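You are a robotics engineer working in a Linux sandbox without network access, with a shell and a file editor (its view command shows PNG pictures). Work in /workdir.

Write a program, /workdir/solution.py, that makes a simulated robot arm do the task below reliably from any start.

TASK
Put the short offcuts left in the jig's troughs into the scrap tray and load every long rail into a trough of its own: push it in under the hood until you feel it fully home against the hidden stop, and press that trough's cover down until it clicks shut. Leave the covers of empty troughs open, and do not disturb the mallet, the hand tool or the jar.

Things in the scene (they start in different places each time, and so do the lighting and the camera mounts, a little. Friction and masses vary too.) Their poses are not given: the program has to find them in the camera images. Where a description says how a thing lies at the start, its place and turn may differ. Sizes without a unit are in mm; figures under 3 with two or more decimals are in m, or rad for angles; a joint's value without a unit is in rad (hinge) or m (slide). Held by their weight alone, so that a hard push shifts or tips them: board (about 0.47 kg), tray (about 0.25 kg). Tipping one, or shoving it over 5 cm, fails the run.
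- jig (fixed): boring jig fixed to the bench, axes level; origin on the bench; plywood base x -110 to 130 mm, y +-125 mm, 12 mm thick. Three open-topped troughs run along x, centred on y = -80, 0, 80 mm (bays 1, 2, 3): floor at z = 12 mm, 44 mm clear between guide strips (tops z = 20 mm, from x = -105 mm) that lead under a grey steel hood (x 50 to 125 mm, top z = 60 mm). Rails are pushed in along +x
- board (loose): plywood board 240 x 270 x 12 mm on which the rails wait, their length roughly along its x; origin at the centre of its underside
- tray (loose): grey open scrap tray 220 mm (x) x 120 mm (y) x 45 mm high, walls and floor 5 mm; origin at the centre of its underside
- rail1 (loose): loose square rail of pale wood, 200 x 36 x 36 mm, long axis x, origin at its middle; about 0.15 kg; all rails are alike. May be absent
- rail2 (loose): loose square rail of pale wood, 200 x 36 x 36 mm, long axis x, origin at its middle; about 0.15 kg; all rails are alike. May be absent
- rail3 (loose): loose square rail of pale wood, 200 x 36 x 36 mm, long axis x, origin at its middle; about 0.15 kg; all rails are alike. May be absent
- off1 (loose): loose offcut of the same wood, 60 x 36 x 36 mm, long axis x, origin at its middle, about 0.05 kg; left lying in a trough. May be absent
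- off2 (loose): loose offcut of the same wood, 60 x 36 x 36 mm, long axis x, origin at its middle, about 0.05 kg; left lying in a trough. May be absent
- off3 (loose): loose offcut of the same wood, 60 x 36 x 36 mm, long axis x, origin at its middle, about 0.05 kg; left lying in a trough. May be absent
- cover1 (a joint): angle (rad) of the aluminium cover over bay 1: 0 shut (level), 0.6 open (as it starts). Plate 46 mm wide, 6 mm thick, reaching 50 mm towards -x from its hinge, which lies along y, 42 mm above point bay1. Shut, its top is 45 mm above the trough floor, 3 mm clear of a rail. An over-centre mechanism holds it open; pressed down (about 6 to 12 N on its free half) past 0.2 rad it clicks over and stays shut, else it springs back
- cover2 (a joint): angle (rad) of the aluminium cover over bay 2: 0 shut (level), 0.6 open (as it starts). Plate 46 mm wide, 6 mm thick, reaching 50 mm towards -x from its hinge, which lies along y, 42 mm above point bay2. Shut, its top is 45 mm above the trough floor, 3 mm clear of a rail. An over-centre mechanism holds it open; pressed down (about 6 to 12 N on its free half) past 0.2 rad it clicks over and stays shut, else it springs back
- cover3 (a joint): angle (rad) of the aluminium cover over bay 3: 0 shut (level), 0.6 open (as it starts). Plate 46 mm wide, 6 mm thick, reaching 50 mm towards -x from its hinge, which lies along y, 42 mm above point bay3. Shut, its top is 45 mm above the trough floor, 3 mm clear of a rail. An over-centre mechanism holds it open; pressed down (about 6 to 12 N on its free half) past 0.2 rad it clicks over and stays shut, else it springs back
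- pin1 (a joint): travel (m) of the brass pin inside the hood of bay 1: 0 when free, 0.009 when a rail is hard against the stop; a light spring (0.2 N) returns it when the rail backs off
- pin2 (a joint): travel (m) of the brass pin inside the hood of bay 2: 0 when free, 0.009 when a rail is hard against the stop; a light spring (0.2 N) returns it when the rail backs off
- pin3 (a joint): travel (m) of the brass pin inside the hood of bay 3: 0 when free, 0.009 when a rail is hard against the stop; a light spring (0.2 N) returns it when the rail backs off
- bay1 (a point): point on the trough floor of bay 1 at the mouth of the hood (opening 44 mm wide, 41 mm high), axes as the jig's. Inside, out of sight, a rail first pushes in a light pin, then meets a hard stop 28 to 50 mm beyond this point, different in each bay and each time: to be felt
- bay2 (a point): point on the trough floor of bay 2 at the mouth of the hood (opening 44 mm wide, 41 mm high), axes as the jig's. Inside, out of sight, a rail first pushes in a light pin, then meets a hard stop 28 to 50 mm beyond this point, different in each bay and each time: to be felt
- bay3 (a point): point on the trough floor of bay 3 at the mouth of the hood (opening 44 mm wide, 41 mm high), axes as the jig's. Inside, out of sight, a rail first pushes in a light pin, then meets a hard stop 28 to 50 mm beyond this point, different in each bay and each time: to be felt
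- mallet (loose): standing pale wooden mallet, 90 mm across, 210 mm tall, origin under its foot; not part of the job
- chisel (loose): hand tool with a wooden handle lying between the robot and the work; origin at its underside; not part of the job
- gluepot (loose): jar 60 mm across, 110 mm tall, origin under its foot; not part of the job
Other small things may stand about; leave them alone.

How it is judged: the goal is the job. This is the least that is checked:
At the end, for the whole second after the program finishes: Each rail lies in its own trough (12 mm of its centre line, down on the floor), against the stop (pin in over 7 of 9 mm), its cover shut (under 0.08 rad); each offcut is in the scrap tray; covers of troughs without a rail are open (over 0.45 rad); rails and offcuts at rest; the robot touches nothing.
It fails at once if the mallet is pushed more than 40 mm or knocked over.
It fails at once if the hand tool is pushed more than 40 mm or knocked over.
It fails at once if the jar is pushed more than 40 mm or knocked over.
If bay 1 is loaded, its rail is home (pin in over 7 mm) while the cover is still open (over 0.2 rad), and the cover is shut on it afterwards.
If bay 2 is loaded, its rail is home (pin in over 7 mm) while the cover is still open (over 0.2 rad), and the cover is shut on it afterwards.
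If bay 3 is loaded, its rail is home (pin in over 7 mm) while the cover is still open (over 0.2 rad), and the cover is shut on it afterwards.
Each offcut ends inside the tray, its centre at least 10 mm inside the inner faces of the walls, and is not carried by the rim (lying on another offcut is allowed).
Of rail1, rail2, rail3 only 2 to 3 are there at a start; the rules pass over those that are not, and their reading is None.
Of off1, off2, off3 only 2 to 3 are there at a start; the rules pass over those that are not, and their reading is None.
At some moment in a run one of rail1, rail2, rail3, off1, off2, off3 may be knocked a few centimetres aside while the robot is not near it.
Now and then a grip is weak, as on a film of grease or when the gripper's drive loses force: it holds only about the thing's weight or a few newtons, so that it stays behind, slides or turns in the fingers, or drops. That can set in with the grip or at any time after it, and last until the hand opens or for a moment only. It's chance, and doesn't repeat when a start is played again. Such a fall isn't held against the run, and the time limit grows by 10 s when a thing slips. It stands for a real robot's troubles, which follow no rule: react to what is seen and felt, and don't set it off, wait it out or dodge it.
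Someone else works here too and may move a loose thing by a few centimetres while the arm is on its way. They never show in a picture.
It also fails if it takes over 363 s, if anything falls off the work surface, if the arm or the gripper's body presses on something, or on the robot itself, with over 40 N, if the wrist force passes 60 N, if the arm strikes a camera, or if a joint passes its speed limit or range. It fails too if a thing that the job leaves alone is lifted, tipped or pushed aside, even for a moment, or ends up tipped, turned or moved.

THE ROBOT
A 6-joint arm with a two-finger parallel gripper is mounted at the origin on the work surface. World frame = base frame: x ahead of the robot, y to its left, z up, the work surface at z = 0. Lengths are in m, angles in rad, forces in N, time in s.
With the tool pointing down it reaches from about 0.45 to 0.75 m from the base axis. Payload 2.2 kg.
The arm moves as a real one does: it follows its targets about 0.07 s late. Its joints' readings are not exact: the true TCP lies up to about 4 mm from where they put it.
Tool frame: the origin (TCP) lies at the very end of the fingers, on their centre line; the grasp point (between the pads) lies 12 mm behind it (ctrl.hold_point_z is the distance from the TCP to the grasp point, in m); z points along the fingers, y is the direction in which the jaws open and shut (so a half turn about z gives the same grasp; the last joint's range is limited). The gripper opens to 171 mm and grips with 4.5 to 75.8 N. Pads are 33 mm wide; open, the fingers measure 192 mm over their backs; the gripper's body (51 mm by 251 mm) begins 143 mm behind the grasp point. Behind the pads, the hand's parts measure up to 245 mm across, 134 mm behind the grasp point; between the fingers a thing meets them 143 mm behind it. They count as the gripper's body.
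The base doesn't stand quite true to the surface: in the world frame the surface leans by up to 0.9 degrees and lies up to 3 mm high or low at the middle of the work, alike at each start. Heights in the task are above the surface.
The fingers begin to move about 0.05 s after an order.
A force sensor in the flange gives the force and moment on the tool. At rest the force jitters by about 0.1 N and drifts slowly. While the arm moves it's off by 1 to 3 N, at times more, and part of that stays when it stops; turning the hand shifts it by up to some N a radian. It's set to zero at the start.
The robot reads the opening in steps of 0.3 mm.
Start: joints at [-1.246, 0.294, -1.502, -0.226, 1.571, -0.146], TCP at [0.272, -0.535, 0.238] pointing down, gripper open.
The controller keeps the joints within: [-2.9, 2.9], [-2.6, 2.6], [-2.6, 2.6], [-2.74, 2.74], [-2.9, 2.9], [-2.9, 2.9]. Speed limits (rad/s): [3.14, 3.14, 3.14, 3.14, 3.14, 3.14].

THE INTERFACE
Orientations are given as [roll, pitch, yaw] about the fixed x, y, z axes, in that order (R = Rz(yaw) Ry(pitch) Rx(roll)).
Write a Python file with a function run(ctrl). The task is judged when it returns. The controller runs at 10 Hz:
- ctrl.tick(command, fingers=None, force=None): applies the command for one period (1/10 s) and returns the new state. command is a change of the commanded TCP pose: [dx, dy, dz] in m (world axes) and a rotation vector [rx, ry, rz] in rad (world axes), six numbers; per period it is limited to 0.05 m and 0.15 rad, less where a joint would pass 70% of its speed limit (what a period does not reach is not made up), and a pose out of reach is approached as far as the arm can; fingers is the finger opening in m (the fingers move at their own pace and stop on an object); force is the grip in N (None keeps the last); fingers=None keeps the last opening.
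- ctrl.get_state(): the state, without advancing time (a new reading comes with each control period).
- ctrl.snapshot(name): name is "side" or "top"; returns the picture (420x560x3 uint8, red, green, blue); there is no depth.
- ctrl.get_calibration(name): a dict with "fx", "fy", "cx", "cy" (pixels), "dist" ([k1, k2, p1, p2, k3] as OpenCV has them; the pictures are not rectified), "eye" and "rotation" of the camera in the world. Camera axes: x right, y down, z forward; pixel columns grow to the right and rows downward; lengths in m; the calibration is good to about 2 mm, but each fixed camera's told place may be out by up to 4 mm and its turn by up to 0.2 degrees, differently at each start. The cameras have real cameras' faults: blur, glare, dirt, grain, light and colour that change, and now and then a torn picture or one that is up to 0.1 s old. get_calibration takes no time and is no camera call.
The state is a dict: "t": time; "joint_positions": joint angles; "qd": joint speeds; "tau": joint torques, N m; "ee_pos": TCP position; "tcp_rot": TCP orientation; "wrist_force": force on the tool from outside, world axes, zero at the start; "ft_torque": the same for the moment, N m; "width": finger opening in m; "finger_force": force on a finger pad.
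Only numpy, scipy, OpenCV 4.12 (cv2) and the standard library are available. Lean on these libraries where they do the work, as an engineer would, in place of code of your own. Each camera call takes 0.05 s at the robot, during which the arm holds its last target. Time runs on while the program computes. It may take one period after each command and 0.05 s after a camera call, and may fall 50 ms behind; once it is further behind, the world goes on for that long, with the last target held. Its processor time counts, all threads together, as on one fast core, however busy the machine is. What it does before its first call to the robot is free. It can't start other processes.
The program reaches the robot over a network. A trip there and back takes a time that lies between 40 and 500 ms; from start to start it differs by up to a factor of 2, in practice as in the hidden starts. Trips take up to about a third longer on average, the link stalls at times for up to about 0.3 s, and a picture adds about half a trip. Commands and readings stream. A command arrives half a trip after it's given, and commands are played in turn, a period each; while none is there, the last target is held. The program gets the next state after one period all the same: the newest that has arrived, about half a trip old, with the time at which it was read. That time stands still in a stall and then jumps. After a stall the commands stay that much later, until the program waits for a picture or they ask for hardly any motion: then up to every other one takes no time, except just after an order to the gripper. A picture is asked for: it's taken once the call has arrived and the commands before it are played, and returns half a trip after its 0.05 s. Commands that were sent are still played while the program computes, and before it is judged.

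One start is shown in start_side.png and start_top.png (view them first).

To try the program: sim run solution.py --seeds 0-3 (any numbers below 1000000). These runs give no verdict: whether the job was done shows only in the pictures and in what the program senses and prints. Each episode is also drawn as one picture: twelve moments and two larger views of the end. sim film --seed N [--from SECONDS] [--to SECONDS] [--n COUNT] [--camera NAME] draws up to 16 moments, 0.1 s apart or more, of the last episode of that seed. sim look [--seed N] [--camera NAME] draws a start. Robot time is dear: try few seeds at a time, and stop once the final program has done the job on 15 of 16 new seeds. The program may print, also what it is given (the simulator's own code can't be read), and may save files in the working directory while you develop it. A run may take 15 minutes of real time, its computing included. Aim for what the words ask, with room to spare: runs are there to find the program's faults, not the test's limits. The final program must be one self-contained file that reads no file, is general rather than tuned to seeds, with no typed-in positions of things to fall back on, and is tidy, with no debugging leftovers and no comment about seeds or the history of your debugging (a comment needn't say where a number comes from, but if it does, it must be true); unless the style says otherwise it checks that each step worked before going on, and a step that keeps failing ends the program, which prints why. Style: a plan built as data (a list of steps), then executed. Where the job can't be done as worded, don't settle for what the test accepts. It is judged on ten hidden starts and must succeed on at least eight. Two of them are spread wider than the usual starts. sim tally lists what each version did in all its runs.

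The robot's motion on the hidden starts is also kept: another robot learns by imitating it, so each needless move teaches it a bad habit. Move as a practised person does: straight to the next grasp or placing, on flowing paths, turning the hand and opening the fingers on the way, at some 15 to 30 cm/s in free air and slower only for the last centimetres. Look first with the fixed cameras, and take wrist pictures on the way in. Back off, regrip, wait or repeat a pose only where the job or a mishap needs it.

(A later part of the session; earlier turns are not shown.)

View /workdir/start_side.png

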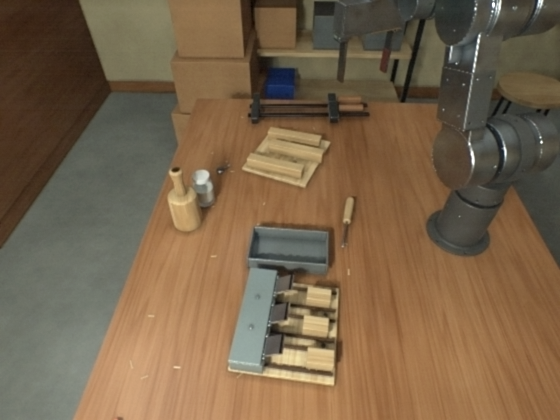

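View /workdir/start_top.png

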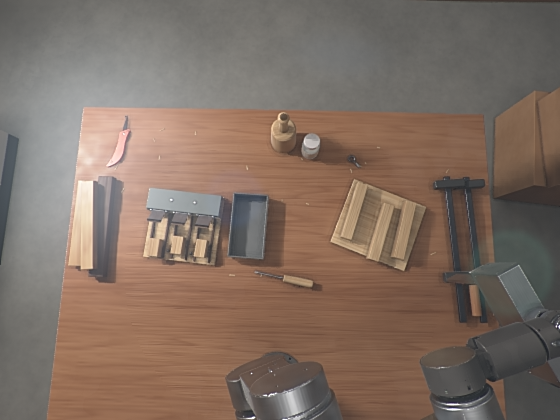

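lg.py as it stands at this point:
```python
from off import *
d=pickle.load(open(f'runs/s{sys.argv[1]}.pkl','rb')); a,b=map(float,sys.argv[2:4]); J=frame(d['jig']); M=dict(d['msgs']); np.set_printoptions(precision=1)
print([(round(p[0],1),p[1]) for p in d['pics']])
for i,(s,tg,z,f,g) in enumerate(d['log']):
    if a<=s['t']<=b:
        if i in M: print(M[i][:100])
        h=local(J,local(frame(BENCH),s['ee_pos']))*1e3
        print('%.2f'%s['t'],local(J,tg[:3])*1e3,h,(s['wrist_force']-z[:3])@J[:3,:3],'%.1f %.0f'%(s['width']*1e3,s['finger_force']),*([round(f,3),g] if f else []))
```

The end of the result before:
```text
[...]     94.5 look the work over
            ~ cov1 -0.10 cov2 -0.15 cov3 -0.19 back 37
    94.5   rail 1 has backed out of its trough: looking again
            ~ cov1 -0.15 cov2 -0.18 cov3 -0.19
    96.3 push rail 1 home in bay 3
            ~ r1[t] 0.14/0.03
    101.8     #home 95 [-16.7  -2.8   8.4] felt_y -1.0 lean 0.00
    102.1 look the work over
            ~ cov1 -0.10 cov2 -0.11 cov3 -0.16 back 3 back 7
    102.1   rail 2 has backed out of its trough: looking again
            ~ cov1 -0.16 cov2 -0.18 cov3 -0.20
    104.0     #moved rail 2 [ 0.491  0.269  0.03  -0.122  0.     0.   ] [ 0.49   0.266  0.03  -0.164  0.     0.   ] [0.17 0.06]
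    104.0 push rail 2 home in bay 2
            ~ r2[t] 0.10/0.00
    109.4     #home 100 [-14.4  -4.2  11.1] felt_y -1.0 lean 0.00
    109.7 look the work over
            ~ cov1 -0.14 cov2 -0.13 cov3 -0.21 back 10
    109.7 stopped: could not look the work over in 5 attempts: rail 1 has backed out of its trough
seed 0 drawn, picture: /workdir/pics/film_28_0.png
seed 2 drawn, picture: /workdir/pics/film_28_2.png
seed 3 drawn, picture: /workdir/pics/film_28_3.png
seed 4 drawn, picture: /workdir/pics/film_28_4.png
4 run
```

```bash
cd /workdir; sed -i "s|@J\[:3,:3\],'%.1f|@J[:3,:3],'M %.2f %.2f'%tuple(((s['ft_torque']-z[3:]+np.cross([0,0,.245],s['wrist_force']-z[:3]))@J[:3,:3])[:2]),'%.1f|" lg.py; python3 lg.py 0 53 57.5 | tail -n+2; python3 lg.py 0 70 76.5| tail -n+2; echo; python3 lg.py 3 41 46.8| tail -n+2; echo;  python3 lg.py 4 62.6 69.5| tail -n+2
```

```text
53.01 [-95.7  -0.   26.8] [-93.5   2.   28.7] [-1.6  0.   8.9] M -0.16 -0.05 36.0 10
53.11 [-95.7  -0.   26.8] [-93.7   1.8  28.7] [0.7 1.  6. ] M -0.01 -0.14 36.0 10
53.22 [-92.4  -0.   26.8] [-93.8   1.7  28.7] [1.8 0.9 6.8] M 0.06 -0.01 36.0 10
53.30 [-86.5  -0.   26.8] [-93.8   1.6  28.7] [1.1 1.3 8.3] M 0.00 -0.13 36.0 10
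53.41 [-80.5  -0.   26.8] [-91.9   1.6  28.7] [-4.7  0.3 11.3] M -0.17 -0.27 36.0 10
53.52 [-80.5  -0.   26.8] [-85.4   1.5  28.7] [-2.8 -0.8 10.2] M 0.06 0.02 36.0 10
53.61 [-80.5  -0.   26.8] [-80.    1.4  28.7] [-1.3  0.4  8.6] M -0.11 0.14 36.0 10
53.71 [-80.5  -0.   26.8] [-79.1   1.2  28.7] [-1.2 -0.5  8.8] M -0.02 -0.16 36.0 10
53.82 [-80.5  -0.   26.8] [-79.1   1.2  28.7] [-1.1 -0.4  8.8] M 0.03 -0.09 36.0 10
53.92 [-80.5  -0.   27.6] [-79.1   1.2  28.7] [-1.2 -0.5  8.8] M 0.02 -0.09 36.0 10
54.00 [-80.5  -0.   27.6] [-79.1   1.2  28.7] [-1.  -0.1  8.8] M 0.00 -0.07 36.0 10
54.09 [-80.5  -0.   27.6] [-79.2   0.9  28.7] [1.6 0.6 5.9] M 0.10 -0.01 36.0 10
54.22 [-77.3  -0.   27.6] [-79.4   0.8  28.7] [1.6 0.8 6.1] M 0.03 -0.05 36.0 10
54.30 [-71.5  -0.   27.6] [-79.5   0.8  28.7] [1.6 1.  7.1] M 0.07 -0.11 36.0 10
54.41 [-65.6  -0.   27.6] [-77.7   1.   28.7] [-3.7  0.5 11. ] M -0.22 -0.11 36.0 10
54.52 [-59.8  -0.   27.6] [-71.4   0.8  28.7] [-3.7  0.2  9. ] M -0.14 -0.26 36.0 10
54.60 [-59.8  -0.   27.6] [-66.3   0.9  28.7] [-3.2 -0.7 10.2] M 0.08 -0.06 36.0 10
54.70 [-59.8  -0.   27.6] [-60.6   0.8  28.7] [-1.8  0.5  9.4] M -0.12 0.04 36.0 10
54.80 [-59.8  -0.   27.6] [-59.3   0.6  28.6] [-1.1 -0.2  9.3] M -0.04 -0.16 36.0 10
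54.92 [-59.8  -0.   27.6] [-59.3   0.6  28.7] [-1.2  0.1  8.9] M -0.08 -0.15 36.0 10
55.00 [-59.8  -0.   27.6] [-59.3   0.6  28.7] [-1.5  0.2  8.9] M -0.08 -0.17 36.0 10
55.11 [-59.8  -0.   28.4] [-59.3   0.6  28.7] [-1.4 -0.1  9. ] M -0.01 -0.13 36.0 10
55.21 [-59.8  -0.   28.4] [-59.3   0.6  28.7] [-0.9  0.4  8.7] M -0.04 -0.11 36.0 10
55.31 [-59.8  -0.   28.4] [-59.6   0.3  28.7] [1.1 0.9 5.5] M 0.03 -0.15 36.0 10
55.42 [-58.4  -0.   28.4] [-59.7   0.2  28.7] [1.  1.2 5.5] M -0.04 -0.18 36.0 10
55.51 [-56.   -0.   28.4] [-59.7   0.2  28.7] [1.1 1.1 5.7] M -0.00 -0.19 36.0 10
55.61 [-53.5  -0.   28.4] [-59.3   0.2  28.7] [-2.4  0.2  6.3] M -0.15 -0.15 36.0 10
55.71 [-51.1  -0.   28.4] [-56.9   0.2  28.7] [-1.9 -0.8  5.6] M 0.17 -0.10 36.0 10
55.80 [-48.7  -0.   28.4] [-54.3   0.3  28.7] [-2.2  0.   5.3] M -0.05 -0.17 36.0 10
55.92 [-46.2  -0.   28.4] [-51.1   0.3  28.7] [-1.8  0.   5.4] M -0.04 -0.06 36.0 10
56.01 [-43.8  -0.   28.4] [-48.8   0.3  28.6] [-1.7 -0.3  5.9] M 0.07 -0.05 36.0 10
56.11 [-41.3  -0.   28.4] [-46.3   0.2  28.6] [-1.7 -0.3  4.9] M 0.06 -0.05 36.0 10
56.20 [-38.9  -0.   28.4] [-44.    0.2  28.6] [-1.9 -0.5  4.3] M 0.13 -0.12 36.0 10
56.31 [-36.5  -0.   28.4] [-41.3   0.2  28.6] [-1.3 -0.1  4.2] M 0.04 0.02 36.0 10
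56.41 [-34.   -0.   28.4] [-38.9   0.2  28.6] [-1.3 -0.1  4.8] M 0.06 0.01 36.0 10
56.52 [-31.6  -0.   28.4] [-36.2   0.2  28.6] [-1.1 -0.2  5. ] M 0.08 0.06 36.0 10
56.60 [-29.1  -0.   28.4] [-34.2   0.2  28.6] [-1.4  0.2  4.2] M -0.01 -0.01 36.0 10
56.70 [-26.7  -0.   28.4] [-31.8   0.2  28.6] [-1.6  0.4  4.6] M -0.06 -0.05 36.0 10
56.81 [-24.3  -0.   28.4] [-29.1   0.1  28.6] [-1.8 -0.5  4.3] M 0.15 -0.11 36.0 10
56.88 [-21.8  -0.   28.4] [-28.5   0.2  28.5] [-13.6  -5.1  15.4] M -0.15 0.13 36.0 10
57.02 [-19.4  -0.   28.4] [-26.4   0.3  27.6] [-14.3  -4.   13.9] M -0.23 0.20 36.0 10
57.11 [-19.4  -0.   28.4] [-24.8   0.3  27.1] [-14.7  -4.2  12.6] M -0.13 0.29 36.0 10
57.22 [-19.4  -0.   28.4] [-23.1   0.3  26.5] [-14.6  -3.9  11.7] M -0.08 0.39 36.0 10
57.28 [-19.4  -0.   28.4] [-22.9   0.3  26.5] [-14.6  -4.   12. ] M -0.13 0.31 36.0 10
    #home 100 [-14.6  -4.   12. ] felt_y 0.0 lean 0.00
57.40 [-19.4  -0.   28.4] [-22.9   0.3  26.5] [-14.5  -4.1  11.6] M -0.11 0.35 36.0 10 0.05 10.0
57.50 [-19.4  -0.   28.4] [-22.9   0.3  26.5] [-14.7  -3.8  11.8] M -0.16 0.33 36.0 10
70.05 [-123.1   80.    44.8] [-135.5   79.9   51.7] [ 0.5 -2.  -0.8] M 0.23 0.18 36.3 10
70.15 [-113.9   80.    40.9] [-127.7   79.3   45.1] [ 0.5 -1.9 -2.1] M 0.17 0.11 36.3 10
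70.25 [-105.2   80.    37.3] [-116.7   80.3   42.8] [ 1.2 -3.   1.2] M 0.49 0.20 36.3 10
70.35 [-102.   80.   36.] [-107.    80.6   39.9] [ 0.  -1.9 -0.2] M 0.21 -0.13 36.3 10
70.45 [-101.5   80.    34.3] [-102.    79.6   36.5] [ 1.2 -2.2 -0.7] M 0.21 0.14 36.3 10
70.55 [-100.8   80.    32.1] [-101.4   80.    35.2] [ 1.4 -1.8  0.2] M 0.19 0.23 36.3 10
70.65 [-100.2   80.    29.9] [-101.2   80.3   33.7] [ 0.6 -2.2  0.2] M 0.28 0.05 36.3 10
70.73 [-99.5  80.   27.7] [-100.7   80.5   31.8] [ 0.7 -1.6 -0.2] M 0.15 0.07 36.3 10
70.84 [-99.  80.  26.] [-99.9  80.5  29.6] [-3.8 -5.8  9.8] M 0.40 -0.12 36.3 10
  the rail came down on a guide strip: moving over
70.95 [-99.  80.  26.] [-97.6  81.9  29.6] [-2.7 -4.3 12. ] M 0.19 0.04 36.3 10
71.04 [-99.6  80.   28.1] [-96.7  82.5  29.5] [-3.3 -4.  14. ] M 0.08 0.05 36.3 10
71.16 [-101.3   80.    33.8] [-96.9  82.   29.6] [ 1.7 -0.5  3.7] M 0.16 0.01 36.3 10
71.25 [-102.    77.2   36. ] [-100.1   79.6   30.2] [ 0.8 -3.1 -1.5] M 0.43 0.01 36.3 10
71.35 [-102.   75.   36.] [-101.4   79.4   35.8] [ 0.7 -0.2  0.4] M -0.12 0.06 36.3 10
71.46 [-102.   75.   36.] [-101.7   76.8   37.5] [ 1.3 -1.5  0.3] M 0.13 0.22 36.3 10
71.54 [-102.   75.   36.] [-102.7   75.    36. ] [ 0.9 -1.4 -1.3] M 0.41 0.11 36.3 10
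71.66 [-102.   75.   36.] [-102.    75.2   36.7] [ 1.3 -2.  -0. ] M 0.22 0.16 36.3 10
71.74 [-102.   75.   36.] [-102.4   75.1   36.3] [ 0.8 -2.3 -0.7] M 0.30 0.12 36.3 10
71.86 [-101.5   75.    34.3] [-102.1   75.    36.4] [ 1.2 -2.3 -0.4] M 0.29 0.17 36.3 10
71.96 [-100.8   75.    32.1] [-101.8   75.5   35.7] [ 1.1 -2.   0.1] M 0.25 0.16 36.3 10
72.05 [-100.2   75.    29.9] [-101.1   75.3   33.6] [ 0.7 -2.7  0.7] M 0.40 0.07 36.3 10
72.12 [-99.5  75.   27.7] [-100.9   75.1   31.5] [ 1.1 -2.5 -0.6] M 0.36 0.19 36.3 10
72.23 [-99.  75.  26.] [-99.7  75.2  29.5] [-3.1 -5.  10.1] M 0.20 -0.06 36.0 10
  the rail came down on a guide strip: moving over
72.33 [-99.  75.  26.] [-97.6  76.6  29.5] [-2.5 -4.1 12.2] M 0.10 0.10 36.0 10
72.46 [-99.6  75.   28.1] [-96.5  77.3  29.4] [-2.5 -3.7 14.1] M 0.05 0.20 36.0 10
72.53 [-101.3   75.    33.8] [-96.6  77.3  29.5] [ 2.  -0.4  6.3] M 0.28 0.06 36.0 10
72.64 [-102.    72.2   36. ] [-99.6  75.   30. ] [ 0.4 -0.5  0.5] M 0.16 -0.05 36.0 10
72.73 [-102.   70.   36.] [-101.6   74.9   34.9] [ 0.4 -0.7  0. ] M 0.24 0.07 36.0 10
72.83 [-102.   70.   36.] [-101.2   72.7   37.9] [ 1.3 -2.9  1.3] M 0.26 0.09 36.0 10
72.96 [-102.   70.   36.] [-101.2   70.4   37.4] [-0.  -2.   4.3] M 0.10 0.11 36.0 10
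73.02 [-102.   70.   36.] [-101.2   70.4   37.4] [-0.2 -1.8  4.8] M -0.00 0.07 36.0 10
73.12 [-102.   70.   36.] [-101.2   70.4   37.4] [-0.2 -1.9  4.9] M 0.00 0.04 36.0 10
73.25 [-101.5   70.    34.3] [-101.2   70.4   37.4] [-0.8 -2.9  7.2] M 0.03 0.04 36.0 10
  the rail came down on a guide strip: moving over
73.34 [-100.8   70.    32.1] [-100.6   70.9   37.3] [-2.3 -4.  11.9] M 0.05 0.00 36.0 10
73.46 [-101.4   70.    34.1] [-99.7  72.2  36.1] [-3.1 -3.2 16. ] M 0.18 0.12 36.6 10
73.56 [-102.    67.1   36. ] [-99.8  72.4  35.6] [1.1 0.2 8.4] M 0.30 -0.07 36.6 10
73.64 [-102.   65.   36.] [-100.9   70.3   35.8] [ 1.2 -0.6  4.1] M 0.19 -0.04 36.6 10
73.74 [-102.   65.   36.] [-102.3   66.5   35.9] [ 1.3 -0.5  2.9] M 0.09 0.04 36.6 10
73.86 [-102.   65.   36.] [-102.4   65.1   36. ] [ 0.3 -1.1  2.9] M 0.19 -0.02 36.6 10
73.96 [-102.   65.   36.] [-102.4   65.1   36. ] [-0.2 -1.4  3.3] M 0.26 -0.07 36.6 10
74.06 [-102.   65.   36.] [-102.4   65.1   36. ] [-0.1 -1.2  3.1] M 0.20 -0.02 36.6 10
74.15 [-101.5   65.    34.3] [-102.3   65.    36. ] [ 0.  -1.4  2.8] M 0.26 -0.04 36.6 10
74.26 [-100.8   65.    32.1] [-101.6   65.2   35.9] [-0.8 -3.   4.9] M 0.31 0.00 36.6 10
74.35 [-100.2   65.    29.9] [-99.8  66.4  35.8] [-2.3 -3.1 12.7] M 0.13 0.08 36.6 10
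  the rail came down on a guide strip: moving over
74.38 [-99.5  65.   27.7] [-99.   66.9  35.7] [-3.3 -3.9 15.7] M 0.26 0.03 37.0 10
74.54 [-100.5   65.    31. ] [-97.1  69.1  34.2] [-5.  -1.2 20.6] M 0.07 -0.04 37.9 10
74.65 [-102.    63.4   36. ] [-97.   69.8  32.9] [-4.3 -0.6 20.7] M 0.21 0.11 38.6 10
74.75 [-102.   60.   36.] [-97.3  68.6  33.3] [1.6 1.  8. ] M 0.28 -0.06 38.6 9
74.85 [-102.   60.   36.] [-100.6   64.4   34.1] [ 1.2 -1.8 -0.3] M 0.22 0.08 38.6 9
74.96 [-102.   60.   36.] [-102.2   61.3   36.4] [ 0.3 -1.6  0.1] M 0.18 -0.03 38.6 9
75.05 [-102.   60.   36.] [-102.3   59.    35.6] [ 0.8 -2.2 -1.1] M 0.25 0.05 38.6 9
75.15 [-102.   60.   36.] [-102.    59.6   36.2] [ 1.1 -1.1 -0.3] M 0.08 0.15 38.6 9
75.24 [-102.   60.   36.] [-102.2   59.4   35.9] [ 0.5 -2.  -0.9] M 0.20 0.05 38.6 9
75.35 [-101.5   60.    34.3] [-102.    59.6   36.1] [ 0.8 -2.2 -0.3] M 0.26 0.09 38.6 9
75.46 [-100.8   60.    32.1] [-101.4   60.3   35.8] [ 0.6 -1.9  0.3] M 0.26 0.05 38.6 9
75.53 [-100.2   60.    29.9] [-100.9   60.6   34.3] [-0.5 -2.6  4.2] M 0.21 -0.02 38.6 9
75.66 [-99.5  60.   27.7] [-98.5  62.7  33.8] [-0.9 -2.1 11.1] M 0.27 0.08 38.3 10
  the rail came down on a guide strip: moving over
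75.76 [-99.  60.  26.] [-96.9  62.7  32.4] [-3.1 -4.6 18.6] M 0.05 0.09 36.3 10
75.84 [-99.6  60.   28.1] [-95.6  63.9  32.1] [-4.  -3.8 21.1] M 0.02 0.09 36.3 10
75.95 [-101.3   60.    33.8] [-95.4  63.7  31.7] [ 2.6  0.5 11. ] M 0.25 -0.06 36.3 10
76.05 [-102.    57.2   36. ] [-99.   60.8  32. ] [ 1.5 -2.2  0.7] M 0.25 -0.02 36.3 10
76.16 [-102.   55.   36.] [-101.8   59.    35.7] [ 0.7 -1.6 -0.4] M 0.19 0.11 36.3 10
76.25 [-102.   55.   36.] [-102.    56.6   36.8] [ 1.4 -1.8 -0.1] M 0.22 0.23 36.3 10
76.35 [-102.   55.   36.] [-102.7   54.7   35.6] [ 1.  -2.2 -0.8] M 0.23 0.18 36.3 10
76.46 [-102.   55.   36.] [-102.1   55.2   36.3] [ 0.9 -1.8 -0.1] M 0.20 0.08 36.3 10

41.00 [-113.9   80.    40.9] [-124.8   80.7   44.4] [0.5 1.6 0.5] M -0.13 0.05 36.0 10
41.10 [-105.2   80.    37.3] [-114.7   80.4   41. ] [0.2 1.1 0.4] M -0.04 -0.08 36.0 10
41.19 [-102.   80.   36.] [-106.5   80.4   37.8] [ 1.8  1.4 -0.1] M -0.13 0.26 36.0 10
41.30 [-101.5   80.    34.3] [-101.9   80.2   35.7] [0.4 1.1 1.9] M -0.07 0.27 36.0 10
41.40 [-100.8   80.    32.1] [-100.9   80.2   35. ] [-0.2  1.3  2.3] M -0.05 0.17 36.0 10
41.51 [-100.2   80.    29.9] [-100.2   80.1   33.2] [-0.3  1.3  2.8] M -0.05 0.01 36.0 10
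41.60 [-99.5  80.   27.7] [-97.6  79.7  32.8] [-4.   4.5 20. ] M 0.04 0.30 36.0 10
  the rail came down on a guide strip: moving over
41.70 [-99.  80.  26.] [-95.4  79.5  31.7] [-4.5  3.7 20.3] M 0.27 -0.24 36.0 10
41.77 [-99.6  80.   28.1] [-94.9  79.5  30.4] [-3.5  3.7 20.5] M 0.22 -0.08 36.0 10
41.88 [-101.3   80.    33.8] [-95.7  79.6  29.9] [1.3 0.7 8.9] M 0.12 -0.24 36.0 10
42.01 [-102.    77.2   36. ] [-101.5   80.9   32.6] [-0.5  2.9 -1.4] M -0.36 -0.05 36.0 10
42.10 [-102.   75.   36.] [-100.7   77.8   37.2] [1.2 0.7 1.2] M -0.06 0.16 36.0 10
42.20 [-102.   75.   36.] [-102.    75.6   36.8] [ 0.1  1.  -1.1] M -0.07 0.02 36.0 10
42.30 [-102.   75.   36.] [-102.2   75.2   36.4] [ 0.7  1.5 -0.5] M -0.15 0.09 36.0 10
42.38 [-102.   75.   36.] [-102.2   75.2   36.3] [ 0.6  1.4 -0.8] M -0.12 0.08 36.0 10
42.48 [-101.5   75.    34.3] [-102.1   75.1   36.4] [ 0.7  1.5 -0.4] M -0.15 0.12 36.0 10
42.59 [-100.8   75.    32.1] [-101.6   74.9   35.2] [0.3 1.7 0.1] M -0.23 0.02 36.0 10
42.70 [-100.2   75.    29.9] [-101.    75.    32.6] [0.1 1.2 0.6] M -0.03 -0.05 36.0 10
42.81 [-99.5  75.   27.7] [-100.3   75.5   30.1] [-0.1  1.8  2. ] M 0.07 -0.06 36.0 10
42.89 [-99.  75.  26.] [-97.8  75.4  29.7] [-4.   5.1 16.5] M 0.18 0.21 36.0 10
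  the rail came down on a guide strip: moving over
43.00 [-99.  75.  26.] [-95.2  75.3  29.3] [-5.1  6.  21.2] M 0.26 -0.00 36.0 10
43.10 [-99.6  75.   28.1] [-95.   75.4  28.9] [-3.3  5.4 18.5] M 0.18 0.00 36.0 10
43.20 [-101.3   75.    33.8] [-97.2  75.6  28.9] [2.  2.  2.2] M -0.14 -0.07 36.0 10
43.29 [-102.    72.2   36. ] [-101.4   75.7   31.5] [ 0.4  1.9 -1. ] M -0.21 0.14 36.0 10
43.39 [-102.   70.   36.] [-100.6   73.3   37. ] [1.1 2.4 0.7] M -0.03 -0.00 36.0 10
43.50 [-102.   70.   36.] [-101.8   70.6   37. ] [0.1 1.5 0.9] M -0.03 -0.24 36.0 10
43.60 [-102.   70.   36.] [-101.6   69.9   36.9] [0.5 1.6 1.9] M -0.18 -0.20 36.0 10
43.70 [-102.   70.   36.] [-101.6   69.9   36.8] [0.3 1.4 1.8] M -0.16 -0.26 36.0 10
43.80 [-101.5   70.    34.3] [-101.6   69.9   36.7] [-0.1  1.5  2.2] M -0.21 -0.29 36.0 10
43.90 [-100.8   70.    32.1] [-101.8   69.9   35. ] [-0.3  1.6  1.8] M -0.20 -0.21 36.0 10
43.98 [-100.2   70.    29.9] [-101.2   69.9   33. ] [-0.2  1.1  2.5] M -0.11 -0.22 36.0 10
44.10 [-99.5  70.   27.7] [-98.8  69.8  31.6] [-3.3  4.  16.5] M -0.09 0.22 36.0 10
  the rail came down on a guide strip: moving over
44.20 [-99.  70.  26.] [-95.8  69.5  31.1] [-3.7  4.5 20.3] M 0.02 -0.08 36.0 10
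44.31 [-99.9  70.   29. ] [-95.2  69.6  29.4] [-0.4  3.7 19.5] M -0.02 0.01 36.0 10
44.41 [-101.8   70.3   35.4] [-98.1  70.3  29.4] [2.3 0.7 1. ] M -0.09 -0.01 36.0 10
44.50 [-102.   73.   36.] [-102.4   71.6   32.8] [-0.6  2.  -1.6] M -0.24 0.01 36.0 10
44.60 [-102.   73.   36.] [-100.2   72.1   37.9] [1.1 0.9 1.3] M -0.04 0.11 36.0 10
44.70 [-102.   73.   36.] [-101.8   73.2   36.7] [-0.1  0.7 -1.1] M 0.02 -0.02 36.0 10
44.80 [-102.   73.   36.] [-101.9   73.2   36.4] [1.1 1.2 0. ] M -0.12 0.19 36.0 10
44.90 [-102.   73.   36.] [-102.    73.3   36.3] [ 0.6  1.3 -0.3] M -0.12 0.05 36.0 10
45.00 [-101.5   73.    34.3] [-102.    73.4   36.3] [ 0.2  1.4 -0. ] M -0.14 -0.01 36.0 10
45.09 [-100.8   73.    32.1] [-101.9   73.3   35. ] [0.5 0.8 0.3] M 0.00 0.04 36.0 10
45.19 [-100.2   73.    29.9] [-101.8   73.6   32.3] [ 0.9  1.3 -0.2] M -0.11 0.15 36.0 10
45.29 [-99.5  73.   27.7] [-100.8   73.5   30.2] [0.7 1.1 0.2] M -0.07 0.08 36.0 10
45.39 [-99.  73.  26.] [-98.8  73.1  29.1] [-1.3  3.1 10.1] M -0.05 0.14 36.0 10
  the rail came down on a guide strip: moving over
45.49 [-99.  73.  26.] [-96.1  72.4  29. ] [-4.2  4.4 20.5] M -0.06 0.12 36.0 10
45.61 [-99.9  73.   29. ] [-95.4  72.3  29. ] [-1.2  3.3 15.3] M -0.05 -0.11 36.0 10
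45.70 [-101.8   73.3   35.4] [-98.4  73.   29.1] [1.3 0.9 1.3] M -0.09 -0.18 36.0 10
45.80 [-102.   76.   36.] [-102.3   74.3   33.3] [-0.1  1.1 -1. ] M -0.05 0.12 36.0 10
45.88 [-102.   76.   36.] [-100.    74.5   38.2] [1.1 0.1 2.5] M 0.11 0.07 36.0 10
46.00 [-102.   76.   36.] [-101.7   76.    36.9] [ 0.1  0.7 -0.4] M 0.00 0.04 36.0 10
46.08 [-102.   76.   36.] [-101.9   76.2   36.5] [ 0.2  1.  -0.3] M -0.02 -0.02 36.0 10
46.19 [-102.   76.   36.] [-102.    76.3   36.3] [ 0.4  1.1 -0.4] M -0.04 0.03 36.0 10
46.30 [-101.5   76.    34.3] [-102.    76.3   36.3] [0.3 1.2 0.1] M -0.07 0.01 36.0 10
46.39 [-100.8   76.    32.1] [-102.    76.3   35. ] [0.4 1.4 0.5] M -0.16 0.02 36.0 10
46.51 [-100.2   76.    29.9] [-101.7   76.5   32. ] [ 0.3  0.8 -0.3] M -0.00 -0.01 36.0 10
46.60 [-99.5  76.   27.7] [-100.7   76.4   30.1] [ 0.8  1.1 -0.2] M -0.07 0.09 36.0 10
46.71 [-99.  76.  26.] [-99.5  76.3  28.1] [0.2 1.4 2.6] M 0.00 0.15 36.0 10
46.78 [-99.  76.  26.] [-98.8  76.3  27. ] [0.4 2.1 3. ] M -0.10 0.17 36.0 10

62.66 [-102.   80.   36.] [-104.4   80.2   37.9] [ 2.   0.1 -0.4] M -0.06 0.27 36.0 10
62.76 [-101.5   80.    34.3] [-101.7   80.    35.9] [-0.1 -0.   0.2] M -0.07 -0.06 36.0 10
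62.86 [-100.8   80.    32.1] [-101.1   80.5   35. ] [-0.5 -0.4  1.1] M -0.00 -0.11 36.0 10
62.96 [-100.2   80.    29.9] [-100.8   80.5   32.9] [ 0.3 -0.4  0.1] M -0.01 0.05 36.0 10
63.06 [-99.5  80.   27.7] [-100.2   80.4   30.4] [ 0.2 -1.   0.6] M 0.13 -0.01 36.0 10
63.16 [-99.  80.  26.] [-98.2  81.6  29.8] [-2.3 -1.9 12.4] M -0.21 0.12 36.0 10
  the rail came down on a guide strip: moving over
63.27 [-99.  80.  26.] [-96.6  83.   29.7] [-4.9 -2.6 19.2] M -0.36 0.12 36.0 10
63.36 [-99.6  80.   28.1] [-96.5  83.1  29.7] [-2.3 -1.3 14. ] M -0.10 0.06 36.0 10
63.47 [-101.3   80.    33.8] [-98.   81.2  29.8] [ 1.1 -0.1  0.8] M 0.06 -0.16 36.0 10
63.57 [-102.    82.8   36. ] [-101.5   80.1   33.4] [ 0.  -1.7  0.3] M 0.14 0.07 36.0 10
63.67 [-102.   85.   36.] [-101.5   83.5   37.1] [-0.4 -0.4  1.7] M -0.26 0.03 36.0 10
63.75 [-102.   85.   36.] [-101.4   84.    36.7] [ 0.6 -3.7  0.3] M -0.15 0.18 36.0 10
63.86 [-102.   85.   36.] [-101.4   83.9   36.1] [ 0.9 -3.6  0.3] M -0.07 0.02 36.0 10
63.95 [-101.5   85.    34.3] [-101.4   84.    36.1] [ 0.8 -4.4  1.2] M -0.07 0.05 36.0 10
64.05 [-100.8   85.    32.1] [-101.4   84.4   34.6] [-0.2 -5.   1. ] M -0.10 -0.11 36.0 10
64.16 [-100.2   85.    29.9] [-101.1   84.7   32. ] [-0.2 -5.   1.3] M -0.12 -0.07 36.3 10
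64.24 [-99.5  85.   27.7] [-100.6   84.8   30. ] [-0.9 -5.3  1.4] M -0.15 -0.09 36.3 10
64.37 [-99.  85.  26.] [-98.6  85.1  28.9] [ -7.4 -13.1  18.4] M -0.62 0.14 36.3 10
64.46 [-99.  85.  26.] [-97.6  85.1  27.8] [ -5.8 -12.9  18.8] M -0.58 0.22 36.3 10 0.052 10.0
64.57 [-99.  85.  26.] [-97.5  85.5  27.5] [ 0.9 -5.3  6.9] M -0.28 -0.12 37.3 3
64.67 [-99.  85.  26.] [-99.4  87.8  27.4] [-1.   0.5  1.3] M -0.12 -0.22 47.1 0
64.77 [-99.  85.  26.] [-98.7  87.   27.3] [ 0.5 -0.6  1.5] M 0.05 0.03 51.3 0
64.86 [-99.  85.  25.] [-98.5  86.8  27.3] [ 0.6 -0.9  1.8] M 0.08 0.03 52.0 0
64.96 [-99.  85.  25.] [-98.9  86.3  26. ] [ 0.6 -0.   1.1] M -0.06 0.07 52.0 0
65.04 [-99.  85.  25.] [-99.1  85.7  25.3] [ 0.2 -0.7  1.2] M 0.07 -0.04 52.0 0
65.14 [-99.  85.  25.] [-98.9  85.7  25.5] [0.2 0.2 0.4] M -0.04 0.03 52.0 0 0.018 10.0
65.24 [-99.  85.  25.] [-99.   85.5  25.3] [0.4 0.4 0.4] M -0.07 0.11 52.0 0
65.36 [-99.  85.  25.] [-99.   85.3  25.3] [0.2 0.5 0.4] M -0.11 0.05 43.2 0
65.44 [-99.  85.  25.] [-98.8  84.9  25.3] [0.  0.  0.1] M -0.21 0.02 36.3 10
65.53 [-99.  85.  25.] [-98.7  84.9  25.2] [ 0.1 -0.3  1.6] M -0.13 0.11 36.3 10
65.64 [-95.7  85.   25. ] [-98.7  84.9  25.2] [0.  0.1 1.3] M -0.22 0.09 36.3 10
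65.75 [-89.9  85.   25. ] [-96.7  84.7  25.3] [-1.6  0.  -0.4] M -0.15 -0.25 36.3 10
65.87 [-84.  85.  25.] [-89.6  84.8  25.4] [-0.8  0.6 -0.2] M -0.33 -0.10 36.3 10
65.97 [-78.1  85.   25. ] [-83.4  84.8  25.3] [-0.5  0.3 -0.6] M -0.37 0.01 36.3 10
66.06 [-72.2  85.   25. ] [-78.1  84.8  25.2] [-0.5 -1.5 -0.5] M 0.07 -0.03 36.3 10
66.17 [-66.4  85.   25. ] [-71.8  84.8  25.2] [-0.9 -1.3 -0.5] M -0.10 -0.04 36.3 10
66.25 [-61.7  85.   25. ] [-66.9  84.8  25.2] [-0.1 -1.2 -0.5] M -0.15 0.12 36.3 10
66.37 [-59.2  85.   25. ] [-61.3  84.8  25.2] [-0.1 -1.2 -1. ] M -0.22 0.11 36.3 10
66.46 [-56.8  85.   25. ] [-59.1  84.7  25.2] [-1.3 -2.9  1.2] M -0.11 0.09 36.3 10
66.55 [-54.3  85.   25. ] [-57.1  84.7  25.2] [-1.9 -2.6  0.2] M -0.18 -0.14 36.3 10
66.67 [-51.9  85.   25. ] [-54.2  84.7  25.2] [-1.6 -3.5  0. ] M -0.10 -0.02 36.3 10
66.76 [-49.4  85.   25. ] [-51.9  84.7  25.2] [-1.6 -3.2  0.4] M -0.32 0.02 36.3 10
66.86 [-47.  85.  25.] [-49.5  84.7  25.1] [-2.2 -4.6  0.4] M -0.10 -0.08 36.3 10
66.96 [-44.5  85.   25. ] [-47.   84.7  25.1] [-1.8 -5.6  0.6] M -0.00 0.09 36.3 10
67.06 [-42.1  85.   25. ] [-44.5  84.7  25.1] [-1.8 -5.3  0.7] M -0.10 0.14 36.3 10
67.15 [-39.6  85.   25. ] [-42.3  84.6  25.1] [-2.6 -5.6  1.1] M -0.07 0.00 36.3 10
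67.24 [-37.2  85.   25. ] [-40.1  84.6  25.1] [-2.4 -5.6  1. ] M -0.09 0.07 36.3 10
67.37 [-34.7  85.   25. ] [-38.3  84.6  24.9] [-13.5 -12.2  13.9] M -0.67 0.24 36.3 10
67.45 [-32.3  85.   25. ] [-37.   84.6  24.4] [-14.4 -11.1  12.3] M -0.64 0.25 36.3 10
67.54 [-32.3  85.   25. ] [-35.5  84.6  24. ] [-14.8 -11.1  11.7] M -0.61 0.32 36.3 10
67.65 [-32.3  85.   25. ] [-34.9  84.6  23.8] [-14.2 -11.   11.4] M -0.56 0.27 36.3 10
67.76 [-32.3  85.   25. ] [-34.9  84.6  23.8] [-14.3 -11.   11.6] M -0.59 0.31 36.3 10
67.87 [-32.3  84.3  25.4] [-34.9  84.6  23.8] [-14.5 -11.3  11.7] M -0.52 0.30 36.3 10
67.97 [-32.3  83.5  25.8] [-35.   84.6  23.8] [-10.2  -6.2   4.4] M -0.50 0.11 36.3 10
68.06 [-32.3  83.5  25.8] [-35.   84.5  24. ] [-6.4 -2.8 -1. ] M -0.20 0.04 36.3 10
68.17 [-32.3  83.5  25.8] [-35.   84.5  24.1] [-6.3 -2.7 -0.9] M -0.20 0.04 36.3 10
68.26 [-30.5  83.5  25.8] [-35.   84.5  24.1] [-6.4 -2.2 -0.4] M -0.31 0.04 36.3 10
68.37 [-28.4  83.5  25.8] [-34.9  84.5  23.8] [-13.7  -6.7   7.2] M -0.28 0.26 36.3 10
68.47 [-26.2  83.5  25.8] [-33.8  84.6  23.6] [-18.5  -9.5  11.4] M -0.32 0.48 36.3 11
68.55 [-26.2  83.5  25.8] [-33.4  84.6  23.5] [-33.5 -19.2  30. ] M -0.83 1.01 36.3 19
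68.67 [-26.2  83.5  25.8] [-33.4  84.6  23.5] [-34.7 -20.4  32.1] M -0.76 1.05 36.3 20
68.76 [-26.2  82.8  26.2] [-33.4  84.6  23.5] [-34.8 -20.3  31.9] M -0.79 1.01 36.3 20
68.86 [-26.2  82.   26.6] [-33.4  84.6  23.5] [-28.9 -14.4  21.4] M -0.68 0.72 36.3 18
68.97 [-26.2  82.   26.6] [-33.4  84.6  23.6] [-20.2  -6.    9.2] M -0.51 0.37 36.3 14
69.03 [-26.2  82.   26.6] [-33.4  84.6  23.6] [-19.6  -5.6   9. ] M -0.53 0.40 36.3 13
69.16 [-24.4  82.   26.6] [-33.4  84.6  23.6] [-19.5  -5.8   9. ] M -0.49 0.43 36.3 13
69.27 [-24.4  82.   26.6] [-33.1  84.6  23.5] [-28.4 -11.3  19.1] M -0.66 0.90 36.3 16
    #home 97 [-28.4 -11.3  19.1] felt_y 2.0 lean 0.00
69.36 [-24.4  82.   26.6] [-33.1  84.6  23.6] [-28.2 -11.4  18.6] M -0.65 0.85 36.3 16 0.05 10.0
69.46 [-24.4  82.   26.6] [-32.8  84.6  23.6] [-14.9  -0.8  -3.3] M -0.02 -0.79 36.6 3
```

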